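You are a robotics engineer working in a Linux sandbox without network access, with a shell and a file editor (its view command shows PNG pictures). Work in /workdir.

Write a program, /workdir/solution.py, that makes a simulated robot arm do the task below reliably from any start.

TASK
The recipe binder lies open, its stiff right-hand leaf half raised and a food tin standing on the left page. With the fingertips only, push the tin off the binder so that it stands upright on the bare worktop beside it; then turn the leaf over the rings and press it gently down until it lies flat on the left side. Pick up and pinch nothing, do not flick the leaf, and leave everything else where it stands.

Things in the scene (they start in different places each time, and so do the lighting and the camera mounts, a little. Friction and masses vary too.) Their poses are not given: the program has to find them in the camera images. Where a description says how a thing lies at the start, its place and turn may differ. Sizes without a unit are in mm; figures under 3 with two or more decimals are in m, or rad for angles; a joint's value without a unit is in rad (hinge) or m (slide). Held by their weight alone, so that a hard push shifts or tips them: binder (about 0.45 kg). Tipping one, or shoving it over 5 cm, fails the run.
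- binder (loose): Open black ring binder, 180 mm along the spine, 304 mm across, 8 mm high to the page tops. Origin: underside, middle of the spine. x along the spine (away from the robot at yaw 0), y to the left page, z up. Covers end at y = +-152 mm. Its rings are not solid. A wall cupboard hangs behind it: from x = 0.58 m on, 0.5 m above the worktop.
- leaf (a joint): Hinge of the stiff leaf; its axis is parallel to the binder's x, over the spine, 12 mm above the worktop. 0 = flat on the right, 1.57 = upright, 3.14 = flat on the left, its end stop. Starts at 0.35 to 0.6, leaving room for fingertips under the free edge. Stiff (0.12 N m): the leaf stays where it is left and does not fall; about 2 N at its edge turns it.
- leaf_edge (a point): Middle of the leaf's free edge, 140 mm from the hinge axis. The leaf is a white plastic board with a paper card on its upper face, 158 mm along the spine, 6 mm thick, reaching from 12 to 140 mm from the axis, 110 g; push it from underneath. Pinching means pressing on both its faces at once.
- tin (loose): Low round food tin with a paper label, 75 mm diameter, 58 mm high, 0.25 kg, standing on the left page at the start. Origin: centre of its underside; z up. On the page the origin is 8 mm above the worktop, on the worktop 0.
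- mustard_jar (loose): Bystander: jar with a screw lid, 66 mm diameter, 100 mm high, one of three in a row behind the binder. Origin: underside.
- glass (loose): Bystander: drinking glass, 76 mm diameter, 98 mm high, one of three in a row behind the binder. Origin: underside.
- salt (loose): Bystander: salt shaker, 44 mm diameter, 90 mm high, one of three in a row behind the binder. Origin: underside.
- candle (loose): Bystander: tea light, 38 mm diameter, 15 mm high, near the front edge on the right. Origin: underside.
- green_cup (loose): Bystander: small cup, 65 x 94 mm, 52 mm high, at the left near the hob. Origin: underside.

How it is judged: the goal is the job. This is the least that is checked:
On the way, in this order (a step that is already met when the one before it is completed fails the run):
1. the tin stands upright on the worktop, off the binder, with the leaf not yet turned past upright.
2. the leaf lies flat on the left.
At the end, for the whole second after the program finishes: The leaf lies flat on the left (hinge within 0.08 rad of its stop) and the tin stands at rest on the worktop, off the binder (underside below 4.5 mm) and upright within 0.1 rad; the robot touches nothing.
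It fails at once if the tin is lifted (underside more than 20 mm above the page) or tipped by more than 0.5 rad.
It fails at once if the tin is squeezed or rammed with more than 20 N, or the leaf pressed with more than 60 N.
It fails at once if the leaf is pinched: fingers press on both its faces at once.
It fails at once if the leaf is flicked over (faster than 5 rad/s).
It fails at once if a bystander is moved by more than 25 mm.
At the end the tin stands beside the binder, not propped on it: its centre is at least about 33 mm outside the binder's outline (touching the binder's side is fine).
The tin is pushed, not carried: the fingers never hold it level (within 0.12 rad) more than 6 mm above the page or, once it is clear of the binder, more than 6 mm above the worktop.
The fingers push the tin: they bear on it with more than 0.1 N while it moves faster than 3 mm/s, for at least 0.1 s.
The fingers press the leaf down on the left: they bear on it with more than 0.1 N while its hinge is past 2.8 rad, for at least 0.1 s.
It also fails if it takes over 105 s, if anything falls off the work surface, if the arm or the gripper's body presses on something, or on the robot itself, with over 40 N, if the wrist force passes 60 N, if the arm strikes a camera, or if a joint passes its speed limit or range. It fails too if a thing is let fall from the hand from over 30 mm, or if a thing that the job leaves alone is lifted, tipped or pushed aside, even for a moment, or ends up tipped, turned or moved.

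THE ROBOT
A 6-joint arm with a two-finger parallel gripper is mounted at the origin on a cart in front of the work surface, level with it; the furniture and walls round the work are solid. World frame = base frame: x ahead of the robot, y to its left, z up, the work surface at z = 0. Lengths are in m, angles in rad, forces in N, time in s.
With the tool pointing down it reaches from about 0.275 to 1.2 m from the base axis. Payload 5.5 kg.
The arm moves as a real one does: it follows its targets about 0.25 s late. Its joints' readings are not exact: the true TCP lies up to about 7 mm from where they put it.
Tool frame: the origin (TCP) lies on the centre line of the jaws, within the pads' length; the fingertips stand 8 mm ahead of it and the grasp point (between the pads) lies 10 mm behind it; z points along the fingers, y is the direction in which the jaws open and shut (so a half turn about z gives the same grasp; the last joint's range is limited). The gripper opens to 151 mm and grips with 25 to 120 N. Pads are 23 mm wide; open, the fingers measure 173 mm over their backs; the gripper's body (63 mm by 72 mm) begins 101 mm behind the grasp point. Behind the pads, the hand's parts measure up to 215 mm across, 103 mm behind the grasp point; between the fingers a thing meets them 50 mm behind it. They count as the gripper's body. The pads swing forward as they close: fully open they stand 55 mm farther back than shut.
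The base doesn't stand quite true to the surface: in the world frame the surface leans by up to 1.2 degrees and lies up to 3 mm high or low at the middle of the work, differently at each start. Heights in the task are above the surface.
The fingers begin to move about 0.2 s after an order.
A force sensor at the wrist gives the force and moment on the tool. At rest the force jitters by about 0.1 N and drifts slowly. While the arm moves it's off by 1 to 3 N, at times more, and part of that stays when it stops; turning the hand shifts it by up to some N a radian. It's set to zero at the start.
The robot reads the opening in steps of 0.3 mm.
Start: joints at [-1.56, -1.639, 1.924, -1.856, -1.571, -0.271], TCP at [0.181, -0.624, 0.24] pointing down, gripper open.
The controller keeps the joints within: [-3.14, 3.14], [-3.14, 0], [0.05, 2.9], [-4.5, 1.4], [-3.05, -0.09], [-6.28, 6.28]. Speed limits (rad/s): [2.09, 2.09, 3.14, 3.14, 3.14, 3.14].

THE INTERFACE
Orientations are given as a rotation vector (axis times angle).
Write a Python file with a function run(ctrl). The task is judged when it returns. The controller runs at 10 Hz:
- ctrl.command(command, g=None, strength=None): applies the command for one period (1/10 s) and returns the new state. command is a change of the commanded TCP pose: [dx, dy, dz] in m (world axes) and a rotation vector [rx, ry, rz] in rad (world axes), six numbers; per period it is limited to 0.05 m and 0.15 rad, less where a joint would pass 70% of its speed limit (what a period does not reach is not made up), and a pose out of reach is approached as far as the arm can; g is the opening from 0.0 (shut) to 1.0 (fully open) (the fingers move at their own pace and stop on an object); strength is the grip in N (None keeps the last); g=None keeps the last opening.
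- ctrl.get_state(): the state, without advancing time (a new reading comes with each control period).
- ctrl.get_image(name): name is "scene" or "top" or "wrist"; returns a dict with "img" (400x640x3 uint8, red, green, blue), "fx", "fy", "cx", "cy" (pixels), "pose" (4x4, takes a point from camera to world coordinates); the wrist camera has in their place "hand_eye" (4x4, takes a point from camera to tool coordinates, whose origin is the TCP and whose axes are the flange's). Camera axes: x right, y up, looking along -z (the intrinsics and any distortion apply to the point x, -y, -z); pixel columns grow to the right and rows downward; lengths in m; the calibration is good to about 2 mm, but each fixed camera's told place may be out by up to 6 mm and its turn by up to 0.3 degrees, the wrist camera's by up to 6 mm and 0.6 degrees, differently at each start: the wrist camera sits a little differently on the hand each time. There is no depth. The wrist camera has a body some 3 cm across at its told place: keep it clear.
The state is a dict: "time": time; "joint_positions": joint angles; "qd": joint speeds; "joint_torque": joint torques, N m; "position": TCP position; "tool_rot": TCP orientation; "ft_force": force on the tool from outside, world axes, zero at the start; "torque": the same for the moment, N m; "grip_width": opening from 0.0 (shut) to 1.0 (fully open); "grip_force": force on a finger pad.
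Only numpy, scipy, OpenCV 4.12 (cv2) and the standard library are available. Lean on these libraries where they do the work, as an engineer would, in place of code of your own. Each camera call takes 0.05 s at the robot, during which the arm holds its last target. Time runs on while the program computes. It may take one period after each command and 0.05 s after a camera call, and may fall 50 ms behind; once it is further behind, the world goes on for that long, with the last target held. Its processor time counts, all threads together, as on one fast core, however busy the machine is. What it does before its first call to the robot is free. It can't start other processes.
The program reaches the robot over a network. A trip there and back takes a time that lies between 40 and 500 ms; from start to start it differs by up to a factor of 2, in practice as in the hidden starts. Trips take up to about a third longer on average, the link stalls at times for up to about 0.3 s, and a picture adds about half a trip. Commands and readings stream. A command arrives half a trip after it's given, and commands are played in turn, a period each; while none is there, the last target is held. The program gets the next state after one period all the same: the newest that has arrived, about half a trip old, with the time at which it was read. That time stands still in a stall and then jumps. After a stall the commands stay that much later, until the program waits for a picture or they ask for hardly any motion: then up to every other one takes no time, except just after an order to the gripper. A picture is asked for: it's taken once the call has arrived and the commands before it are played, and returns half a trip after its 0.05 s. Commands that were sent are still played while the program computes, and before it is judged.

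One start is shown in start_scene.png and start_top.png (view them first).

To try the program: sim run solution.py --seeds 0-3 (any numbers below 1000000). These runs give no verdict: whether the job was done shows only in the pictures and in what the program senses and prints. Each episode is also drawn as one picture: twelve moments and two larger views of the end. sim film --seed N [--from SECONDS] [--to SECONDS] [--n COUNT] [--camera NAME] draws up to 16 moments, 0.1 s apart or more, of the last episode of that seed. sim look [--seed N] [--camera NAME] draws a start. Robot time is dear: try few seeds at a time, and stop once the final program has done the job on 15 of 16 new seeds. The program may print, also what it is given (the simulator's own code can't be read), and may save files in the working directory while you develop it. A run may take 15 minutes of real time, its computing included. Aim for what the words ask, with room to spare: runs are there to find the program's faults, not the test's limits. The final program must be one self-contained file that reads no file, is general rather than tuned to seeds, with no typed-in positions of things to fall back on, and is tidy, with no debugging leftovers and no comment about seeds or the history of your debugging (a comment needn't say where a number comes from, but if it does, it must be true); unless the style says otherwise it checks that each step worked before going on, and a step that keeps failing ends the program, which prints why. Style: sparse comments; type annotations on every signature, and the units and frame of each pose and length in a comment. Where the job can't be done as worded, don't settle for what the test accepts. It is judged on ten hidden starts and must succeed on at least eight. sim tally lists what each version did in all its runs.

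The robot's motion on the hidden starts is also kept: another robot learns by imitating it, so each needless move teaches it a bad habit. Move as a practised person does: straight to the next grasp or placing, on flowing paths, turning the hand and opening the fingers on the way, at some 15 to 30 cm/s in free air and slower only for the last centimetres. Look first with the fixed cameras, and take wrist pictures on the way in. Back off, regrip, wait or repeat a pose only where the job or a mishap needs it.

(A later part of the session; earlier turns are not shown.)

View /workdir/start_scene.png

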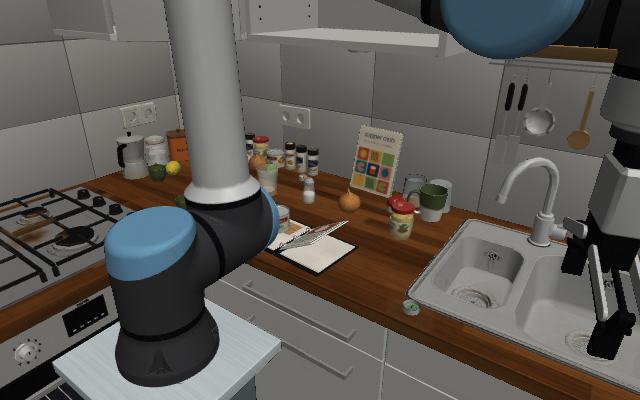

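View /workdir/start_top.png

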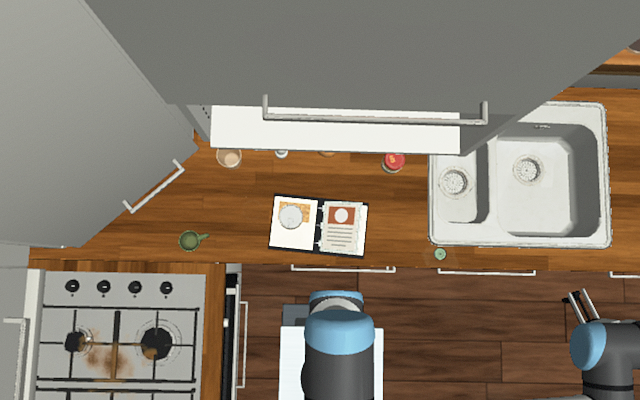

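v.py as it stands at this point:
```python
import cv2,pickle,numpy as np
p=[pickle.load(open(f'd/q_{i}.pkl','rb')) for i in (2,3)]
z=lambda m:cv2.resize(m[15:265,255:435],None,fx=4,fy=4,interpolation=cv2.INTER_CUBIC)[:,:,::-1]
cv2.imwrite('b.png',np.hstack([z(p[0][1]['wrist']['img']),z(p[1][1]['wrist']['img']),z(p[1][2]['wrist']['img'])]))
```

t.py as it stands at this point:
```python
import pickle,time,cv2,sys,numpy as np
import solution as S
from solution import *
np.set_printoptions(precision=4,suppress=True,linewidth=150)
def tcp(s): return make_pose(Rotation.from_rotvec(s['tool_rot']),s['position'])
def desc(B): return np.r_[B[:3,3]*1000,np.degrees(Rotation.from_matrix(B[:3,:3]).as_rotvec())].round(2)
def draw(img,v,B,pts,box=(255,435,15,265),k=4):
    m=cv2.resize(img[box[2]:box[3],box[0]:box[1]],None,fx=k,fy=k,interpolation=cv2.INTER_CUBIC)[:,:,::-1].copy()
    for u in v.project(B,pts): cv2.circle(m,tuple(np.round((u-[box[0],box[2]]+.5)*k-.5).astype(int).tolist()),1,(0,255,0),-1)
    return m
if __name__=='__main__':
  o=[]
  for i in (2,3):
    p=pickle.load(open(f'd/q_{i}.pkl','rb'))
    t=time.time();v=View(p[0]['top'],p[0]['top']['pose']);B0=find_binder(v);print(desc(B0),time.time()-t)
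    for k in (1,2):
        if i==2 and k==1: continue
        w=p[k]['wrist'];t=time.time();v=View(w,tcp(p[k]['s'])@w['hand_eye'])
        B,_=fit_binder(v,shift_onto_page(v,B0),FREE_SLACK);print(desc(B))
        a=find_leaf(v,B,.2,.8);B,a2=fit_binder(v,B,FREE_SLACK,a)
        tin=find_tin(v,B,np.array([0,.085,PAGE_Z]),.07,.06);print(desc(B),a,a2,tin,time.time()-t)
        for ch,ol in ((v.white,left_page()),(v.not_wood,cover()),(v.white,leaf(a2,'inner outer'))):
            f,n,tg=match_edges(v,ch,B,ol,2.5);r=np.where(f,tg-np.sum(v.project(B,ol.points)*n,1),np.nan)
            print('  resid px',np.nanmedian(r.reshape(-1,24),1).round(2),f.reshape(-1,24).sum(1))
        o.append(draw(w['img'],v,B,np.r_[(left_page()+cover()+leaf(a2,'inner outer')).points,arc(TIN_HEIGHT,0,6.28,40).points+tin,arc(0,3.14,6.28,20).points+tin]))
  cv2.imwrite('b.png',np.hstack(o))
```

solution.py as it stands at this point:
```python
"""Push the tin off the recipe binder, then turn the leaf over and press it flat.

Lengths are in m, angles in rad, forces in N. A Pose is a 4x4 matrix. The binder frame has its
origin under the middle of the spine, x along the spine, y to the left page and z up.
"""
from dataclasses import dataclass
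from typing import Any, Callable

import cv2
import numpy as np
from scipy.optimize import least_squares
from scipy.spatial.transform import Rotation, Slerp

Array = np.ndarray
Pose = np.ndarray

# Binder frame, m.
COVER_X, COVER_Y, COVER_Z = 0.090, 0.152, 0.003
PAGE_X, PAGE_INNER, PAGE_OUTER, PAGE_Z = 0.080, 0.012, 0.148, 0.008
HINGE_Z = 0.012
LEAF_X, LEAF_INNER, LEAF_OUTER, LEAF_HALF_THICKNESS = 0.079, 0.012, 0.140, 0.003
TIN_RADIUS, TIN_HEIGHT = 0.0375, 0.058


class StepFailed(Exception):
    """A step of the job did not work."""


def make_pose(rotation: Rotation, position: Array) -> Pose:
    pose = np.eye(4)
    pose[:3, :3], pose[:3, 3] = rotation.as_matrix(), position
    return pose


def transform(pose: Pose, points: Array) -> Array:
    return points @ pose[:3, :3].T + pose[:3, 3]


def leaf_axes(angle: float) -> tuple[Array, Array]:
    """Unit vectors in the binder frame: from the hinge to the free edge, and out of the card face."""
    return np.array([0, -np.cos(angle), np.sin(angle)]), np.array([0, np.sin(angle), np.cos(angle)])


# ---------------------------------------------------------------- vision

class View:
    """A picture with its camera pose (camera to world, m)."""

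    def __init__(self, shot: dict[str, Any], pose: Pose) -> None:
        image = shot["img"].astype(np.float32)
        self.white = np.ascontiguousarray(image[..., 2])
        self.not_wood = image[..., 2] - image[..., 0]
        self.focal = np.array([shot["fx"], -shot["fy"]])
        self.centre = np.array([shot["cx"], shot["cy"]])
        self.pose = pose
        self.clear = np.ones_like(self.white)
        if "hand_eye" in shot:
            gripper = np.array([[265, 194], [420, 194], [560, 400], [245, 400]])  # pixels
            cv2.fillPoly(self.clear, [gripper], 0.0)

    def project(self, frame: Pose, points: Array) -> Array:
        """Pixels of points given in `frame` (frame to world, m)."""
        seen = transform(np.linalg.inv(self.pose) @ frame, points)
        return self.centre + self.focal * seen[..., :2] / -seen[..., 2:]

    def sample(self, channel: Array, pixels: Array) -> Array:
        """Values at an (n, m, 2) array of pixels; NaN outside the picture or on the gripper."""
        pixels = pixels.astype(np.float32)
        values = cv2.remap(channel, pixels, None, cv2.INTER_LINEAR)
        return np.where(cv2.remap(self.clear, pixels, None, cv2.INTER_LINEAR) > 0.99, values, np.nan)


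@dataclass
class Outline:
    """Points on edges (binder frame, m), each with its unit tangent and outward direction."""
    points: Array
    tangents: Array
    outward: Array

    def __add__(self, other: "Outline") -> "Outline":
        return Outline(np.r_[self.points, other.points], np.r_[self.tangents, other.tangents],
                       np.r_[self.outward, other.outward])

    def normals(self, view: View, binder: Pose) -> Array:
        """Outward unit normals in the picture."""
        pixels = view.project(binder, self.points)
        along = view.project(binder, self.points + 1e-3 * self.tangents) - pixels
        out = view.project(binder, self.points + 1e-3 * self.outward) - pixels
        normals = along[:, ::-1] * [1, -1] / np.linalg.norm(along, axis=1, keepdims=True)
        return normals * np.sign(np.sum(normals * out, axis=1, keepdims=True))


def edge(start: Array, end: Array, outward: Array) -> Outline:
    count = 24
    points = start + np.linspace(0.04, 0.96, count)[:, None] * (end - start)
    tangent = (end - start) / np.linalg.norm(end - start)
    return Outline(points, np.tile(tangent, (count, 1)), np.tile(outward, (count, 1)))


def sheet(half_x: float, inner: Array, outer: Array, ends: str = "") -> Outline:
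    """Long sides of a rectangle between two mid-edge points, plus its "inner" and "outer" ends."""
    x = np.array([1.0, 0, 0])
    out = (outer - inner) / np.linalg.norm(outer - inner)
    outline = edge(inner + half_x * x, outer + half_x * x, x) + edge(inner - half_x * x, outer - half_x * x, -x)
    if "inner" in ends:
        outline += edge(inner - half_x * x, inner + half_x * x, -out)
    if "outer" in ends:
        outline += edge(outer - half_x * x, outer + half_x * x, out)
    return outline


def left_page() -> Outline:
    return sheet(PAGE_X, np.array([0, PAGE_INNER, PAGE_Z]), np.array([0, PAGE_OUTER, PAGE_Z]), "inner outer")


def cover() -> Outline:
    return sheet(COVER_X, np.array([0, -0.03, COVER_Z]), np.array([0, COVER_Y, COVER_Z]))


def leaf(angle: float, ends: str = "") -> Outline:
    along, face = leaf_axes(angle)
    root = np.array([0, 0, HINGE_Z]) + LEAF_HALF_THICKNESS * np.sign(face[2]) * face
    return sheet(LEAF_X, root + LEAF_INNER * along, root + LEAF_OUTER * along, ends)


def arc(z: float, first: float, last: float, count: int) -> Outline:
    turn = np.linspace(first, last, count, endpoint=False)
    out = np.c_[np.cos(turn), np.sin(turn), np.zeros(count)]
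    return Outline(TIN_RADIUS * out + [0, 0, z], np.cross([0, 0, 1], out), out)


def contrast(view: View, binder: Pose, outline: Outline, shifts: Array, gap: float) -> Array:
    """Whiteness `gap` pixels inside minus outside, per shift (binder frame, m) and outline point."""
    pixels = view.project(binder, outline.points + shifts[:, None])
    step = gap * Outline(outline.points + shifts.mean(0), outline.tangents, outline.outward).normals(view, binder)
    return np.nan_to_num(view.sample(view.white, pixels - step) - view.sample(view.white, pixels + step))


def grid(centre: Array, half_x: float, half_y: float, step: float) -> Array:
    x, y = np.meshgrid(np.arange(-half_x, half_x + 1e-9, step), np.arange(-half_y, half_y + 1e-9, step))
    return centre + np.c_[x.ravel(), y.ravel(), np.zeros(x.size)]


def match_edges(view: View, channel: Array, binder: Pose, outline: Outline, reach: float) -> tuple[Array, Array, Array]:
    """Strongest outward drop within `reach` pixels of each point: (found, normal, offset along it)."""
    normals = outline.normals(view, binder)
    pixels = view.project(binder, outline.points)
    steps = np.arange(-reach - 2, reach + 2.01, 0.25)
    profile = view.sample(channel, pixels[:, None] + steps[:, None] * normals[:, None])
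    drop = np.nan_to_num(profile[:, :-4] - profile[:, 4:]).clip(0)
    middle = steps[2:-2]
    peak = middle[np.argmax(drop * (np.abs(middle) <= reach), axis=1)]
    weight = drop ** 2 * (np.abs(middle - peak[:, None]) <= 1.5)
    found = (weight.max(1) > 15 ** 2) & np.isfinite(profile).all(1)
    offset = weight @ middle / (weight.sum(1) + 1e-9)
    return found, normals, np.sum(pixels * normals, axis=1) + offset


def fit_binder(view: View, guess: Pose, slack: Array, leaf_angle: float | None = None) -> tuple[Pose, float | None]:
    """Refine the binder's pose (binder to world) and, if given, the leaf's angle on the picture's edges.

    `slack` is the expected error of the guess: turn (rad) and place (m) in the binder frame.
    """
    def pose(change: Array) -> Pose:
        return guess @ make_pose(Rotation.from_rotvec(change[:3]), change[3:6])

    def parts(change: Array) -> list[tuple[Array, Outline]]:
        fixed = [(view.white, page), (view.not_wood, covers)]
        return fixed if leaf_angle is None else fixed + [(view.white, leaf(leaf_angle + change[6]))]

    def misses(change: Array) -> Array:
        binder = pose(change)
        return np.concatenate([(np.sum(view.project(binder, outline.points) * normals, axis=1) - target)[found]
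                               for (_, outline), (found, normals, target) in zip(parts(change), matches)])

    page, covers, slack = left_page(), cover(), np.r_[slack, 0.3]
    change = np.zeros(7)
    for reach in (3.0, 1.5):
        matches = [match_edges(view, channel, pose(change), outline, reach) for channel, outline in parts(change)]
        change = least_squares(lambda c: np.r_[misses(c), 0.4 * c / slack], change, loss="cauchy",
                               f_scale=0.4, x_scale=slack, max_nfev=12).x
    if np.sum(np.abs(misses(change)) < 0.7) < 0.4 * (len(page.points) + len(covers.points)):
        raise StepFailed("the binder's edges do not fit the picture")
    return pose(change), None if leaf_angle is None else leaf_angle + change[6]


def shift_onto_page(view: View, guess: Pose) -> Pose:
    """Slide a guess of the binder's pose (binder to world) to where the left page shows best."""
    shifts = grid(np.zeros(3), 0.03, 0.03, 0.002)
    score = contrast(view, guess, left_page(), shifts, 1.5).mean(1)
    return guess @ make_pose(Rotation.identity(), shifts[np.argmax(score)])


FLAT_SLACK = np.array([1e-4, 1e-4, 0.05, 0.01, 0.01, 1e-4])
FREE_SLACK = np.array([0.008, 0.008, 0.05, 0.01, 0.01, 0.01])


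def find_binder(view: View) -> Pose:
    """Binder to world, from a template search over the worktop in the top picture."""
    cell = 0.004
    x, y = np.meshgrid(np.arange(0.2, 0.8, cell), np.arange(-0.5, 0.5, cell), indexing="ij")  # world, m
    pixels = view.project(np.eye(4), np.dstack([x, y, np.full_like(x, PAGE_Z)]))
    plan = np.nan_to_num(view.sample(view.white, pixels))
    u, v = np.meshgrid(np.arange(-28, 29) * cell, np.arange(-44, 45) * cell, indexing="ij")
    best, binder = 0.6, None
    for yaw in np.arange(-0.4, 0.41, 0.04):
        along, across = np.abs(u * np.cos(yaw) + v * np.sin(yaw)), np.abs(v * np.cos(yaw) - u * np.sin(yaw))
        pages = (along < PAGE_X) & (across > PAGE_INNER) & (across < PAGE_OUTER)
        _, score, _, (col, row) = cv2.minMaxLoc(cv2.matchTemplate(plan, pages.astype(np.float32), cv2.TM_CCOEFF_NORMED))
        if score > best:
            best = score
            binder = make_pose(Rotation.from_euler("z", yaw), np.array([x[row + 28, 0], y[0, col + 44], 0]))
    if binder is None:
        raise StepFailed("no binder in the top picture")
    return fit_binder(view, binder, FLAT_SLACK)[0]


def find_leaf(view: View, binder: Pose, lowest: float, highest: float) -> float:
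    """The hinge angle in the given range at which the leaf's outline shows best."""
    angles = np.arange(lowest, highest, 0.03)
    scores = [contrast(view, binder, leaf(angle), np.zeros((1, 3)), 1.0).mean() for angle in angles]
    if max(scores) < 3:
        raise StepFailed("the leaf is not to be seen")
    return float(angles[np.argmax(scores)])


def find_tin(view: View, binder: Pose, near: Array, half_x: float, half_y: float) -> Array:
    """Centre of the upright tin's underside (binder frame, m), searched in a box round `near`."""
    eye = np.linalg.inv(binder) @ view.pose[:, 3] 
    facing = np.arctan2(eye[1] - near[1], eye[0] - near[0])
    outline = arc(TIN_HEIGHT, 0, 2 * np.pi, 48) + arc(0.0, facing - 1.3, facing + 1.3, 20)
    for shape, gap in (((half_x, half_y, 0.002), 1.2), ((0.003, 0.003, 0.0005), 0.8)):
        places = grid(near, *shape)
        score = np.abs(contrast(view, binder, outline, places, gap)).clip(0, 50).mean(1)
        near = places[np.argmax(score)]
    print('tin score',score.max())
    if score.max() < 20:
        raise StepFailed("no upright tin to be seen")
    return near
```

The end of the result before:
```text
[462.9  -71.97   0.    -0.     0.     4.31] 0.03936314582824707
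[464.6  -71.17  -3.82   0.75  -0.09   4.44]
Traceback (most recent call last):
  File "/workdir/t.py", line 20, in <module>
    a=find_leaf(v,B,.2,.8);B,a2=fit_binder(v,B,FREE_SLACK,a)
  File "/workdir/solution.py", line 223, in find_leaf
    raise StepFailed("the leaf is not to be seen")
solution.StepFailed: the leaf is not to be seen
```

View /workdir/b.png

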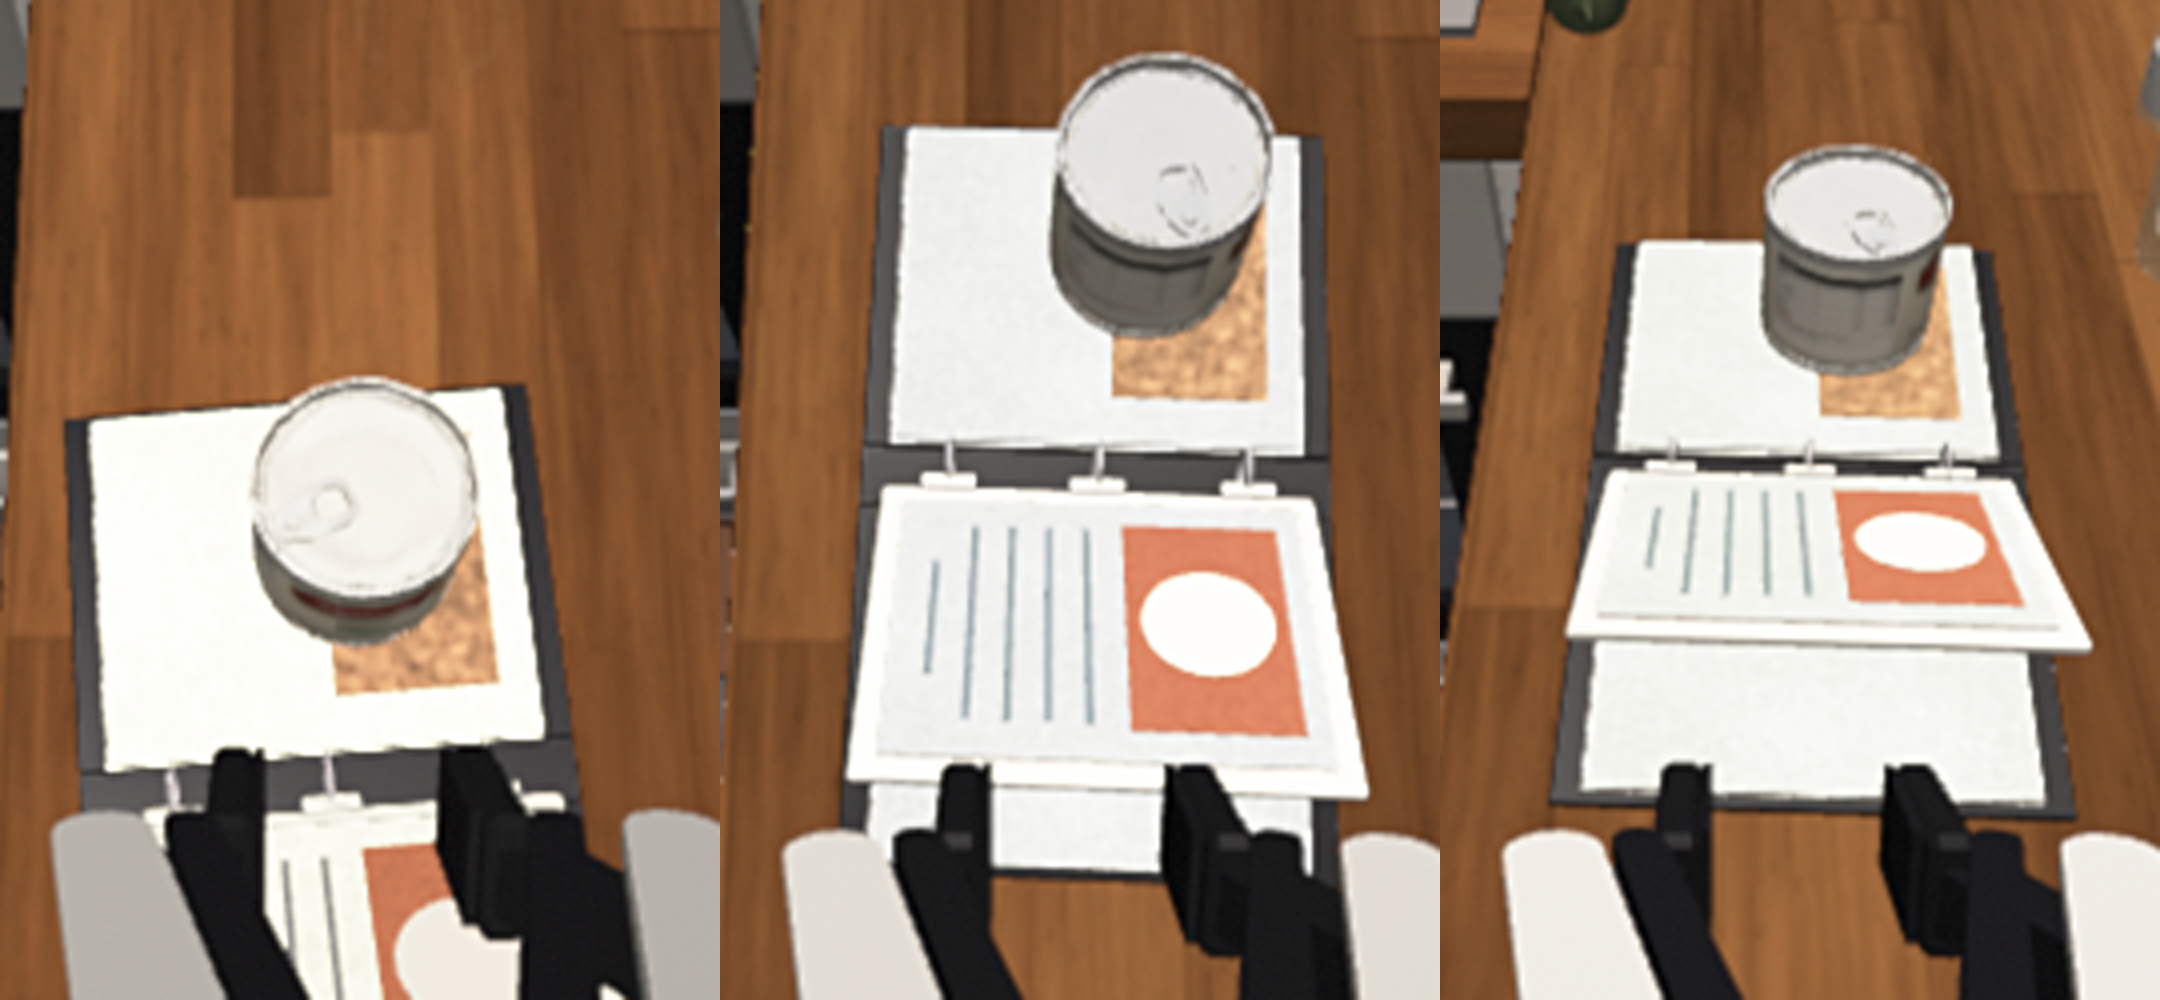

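```bash
cd /workdir; sed -i '/if i==2 and k==1/d; s/a=find_leaf(v,B,.2,.8);B,a2=fit_binder(v,B,FREE_SLACK,a)/a=a2=.5\n        if i!=2: a=find_leaf(v,B,.2,.8);B,a2=fit_binder(v,B,FREE_SLACK,a)/; s/np.hstack(o)/np.hstack([o[0],o[2],o[3]])/' t.py; sed -i 's/if max(scores) < 3:/if max(scores) < 30:/' solution.py; python3 -W ignore t.py
```

```text
[462.9  -71.97   0.    -0.     0.     4.31] 0.04892230033874512
[464.69 -68.45  -2.56   0.02  -0.95   4.37]
tin score 41.206528
[464.69 -68.45  -2.56   0.02  -0.95   4.37] 0.5 0.5 [0.017 0.087 0.008] 0.08302593231201172
  resid px [-0.28 -0.27   nan  0.04] [23 21  0 24]
  resid px [0.42 0.3 ] [18 16]
  resid px [nan nan nan nan] [0 0 0 0]
[464.6  -71.17  -3.82   0.75  -0.09   4.44]
tin score 43.874496
[464.6  -71.17  -3.82   0.75  -0.09   4.44] 0.5 0.5 [0.016 0.091 0.008] 0.06228160858154297
  resid px [-0.25 -0.13  0.01  0.11] [24 24 12 14]
  resid px [0.33 0.12] [20 18]
  resid px [nan nan nan nan] [0 0 0 0]
[485.06  57.68   0.01   0.     0.    -1.76] 0.0346832275390625
[484.12  47.99  -2.08   1.07   0.32  -2.05]
tin score 42.03224
[483.71  48.3   -2.66   1.23  -0.13  -2.25] 0.41000000000000003 0.43367564592159147 [0.016  0.0965 0.008 ] 0.11428380012512207
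  resid px [-0.7  -0.5   0.11  0.08] [24 24 24 12]
  resid px [0.27 0.18] [24 24]
  resid px [ 0.02  0.03 -0.06   nan] [18 20 24  0]
[483.8   50.18  -6.38   1.8   -0.05  -2.09]
tin score 43.428238
[483.59  49.92  -5.82   1.65  -0.19  -2.18] 0.44 0.4454043165639862 [0.017  0.0985 0.008 ] 0.11278939247131348
  resid px [-0.43 -0.36  0.21  0.12] [24 24 24 13]
  resid px [0.29 0.14] [24 24]
  resid px [0.   0.06 0.15 1.76] [24 24 24 24]
```

View /workdir/b.png

```bash
cd /workdir; for s in $(seq 10 25); do sim look --seed $s --camera top >/dev/null; done; cat > v.py <<'E'
import cv2,numpy as np
c=[cv2.resize(cv2.imread(f'pics/look_{i}.png')[130:290,160:470],None,fx=1.5,fy=1.5,interpolation=cv2.INTER_CUBIC) for i in range(5,21)]
cv2.imwrite('a.png',np.vstack([np.hstack(c[i:i+4]) for i in range(0,16,4)]))
E
ls pics; python3 v.py
```

View /workdir/a.png

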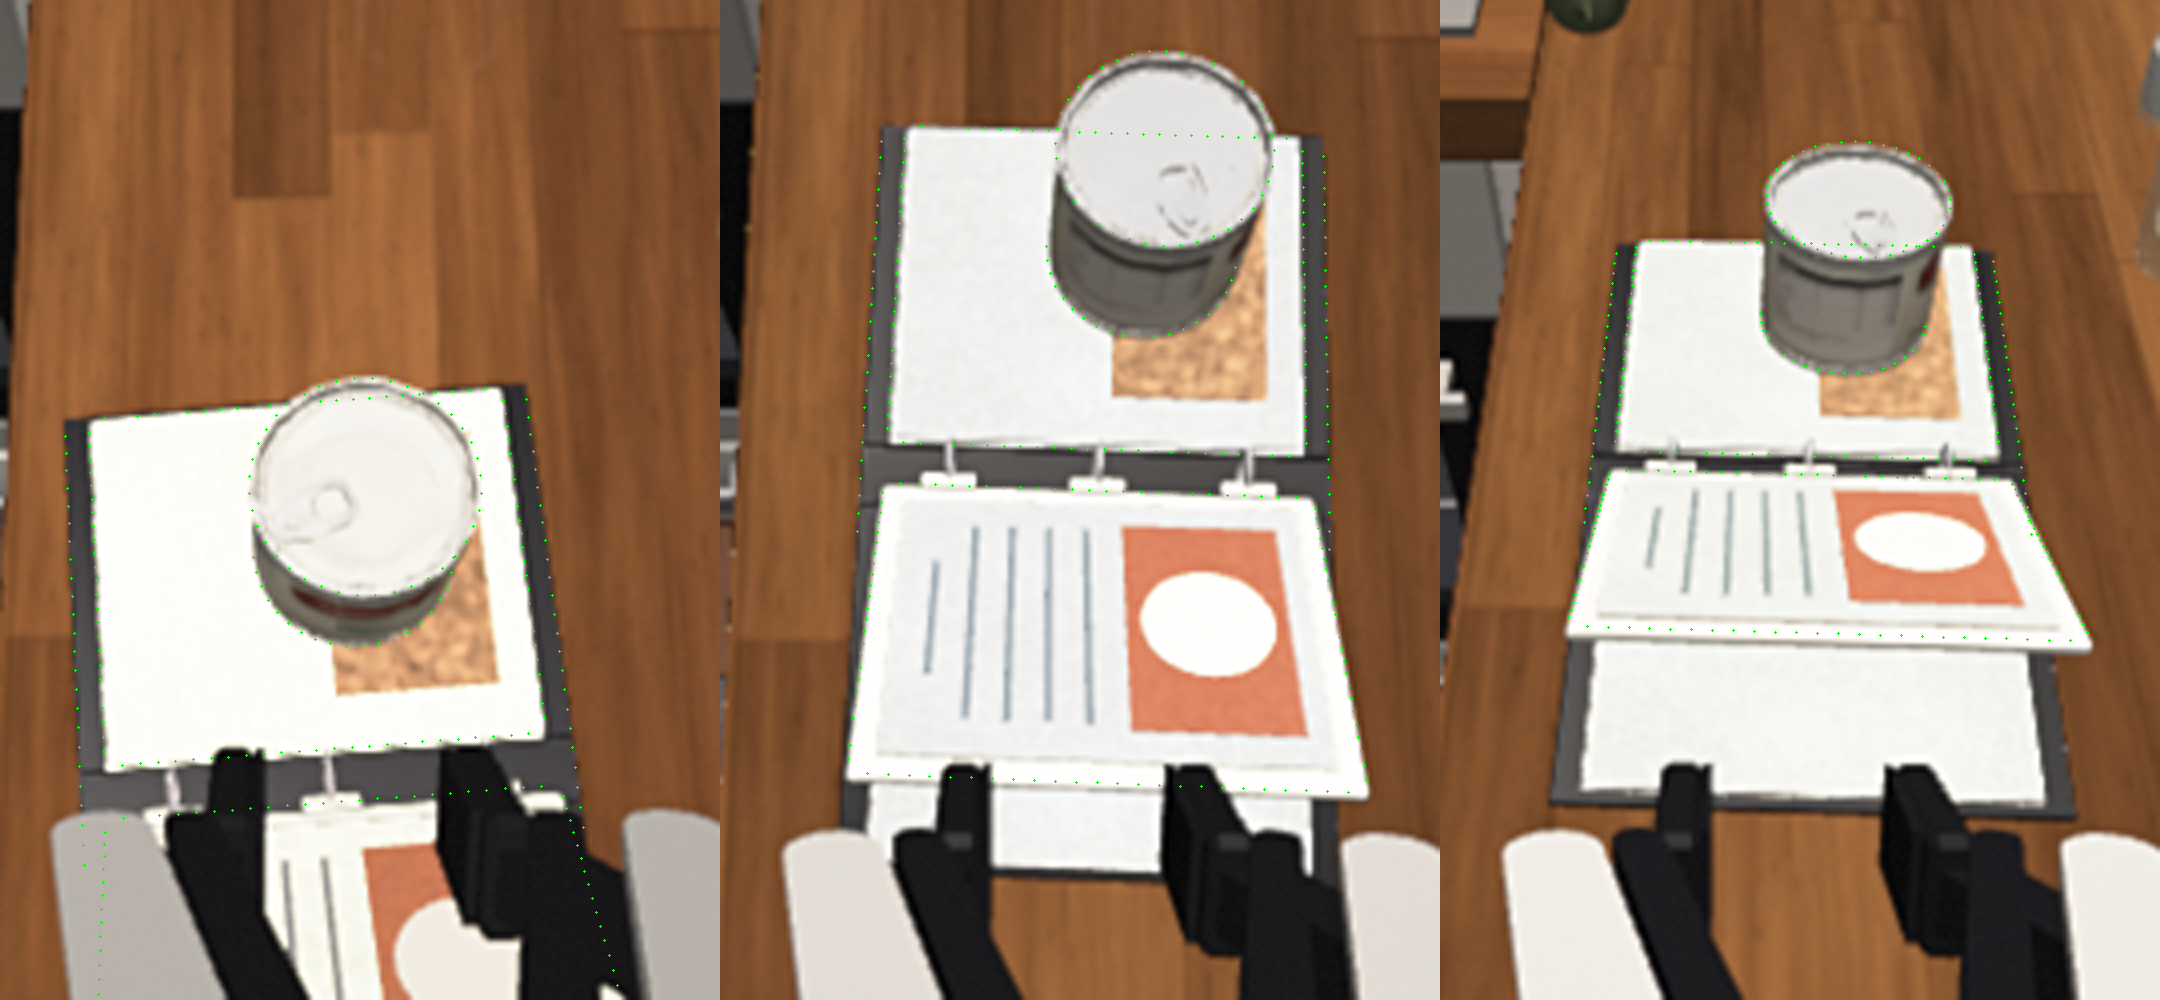

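```text
film_4_2.png
film_4_3.png
look_1.png
look_10.png
look_11.png
look_12.png
look_13.png
look_14.png
look_15.png
look_16.png
look_17.png
look_18.png
look_19.png
look_2.png
look_20.png
look_3.png
look_4.png
look_5.png
look_6.png
look_7.png
look_8.png
look_9.png
```

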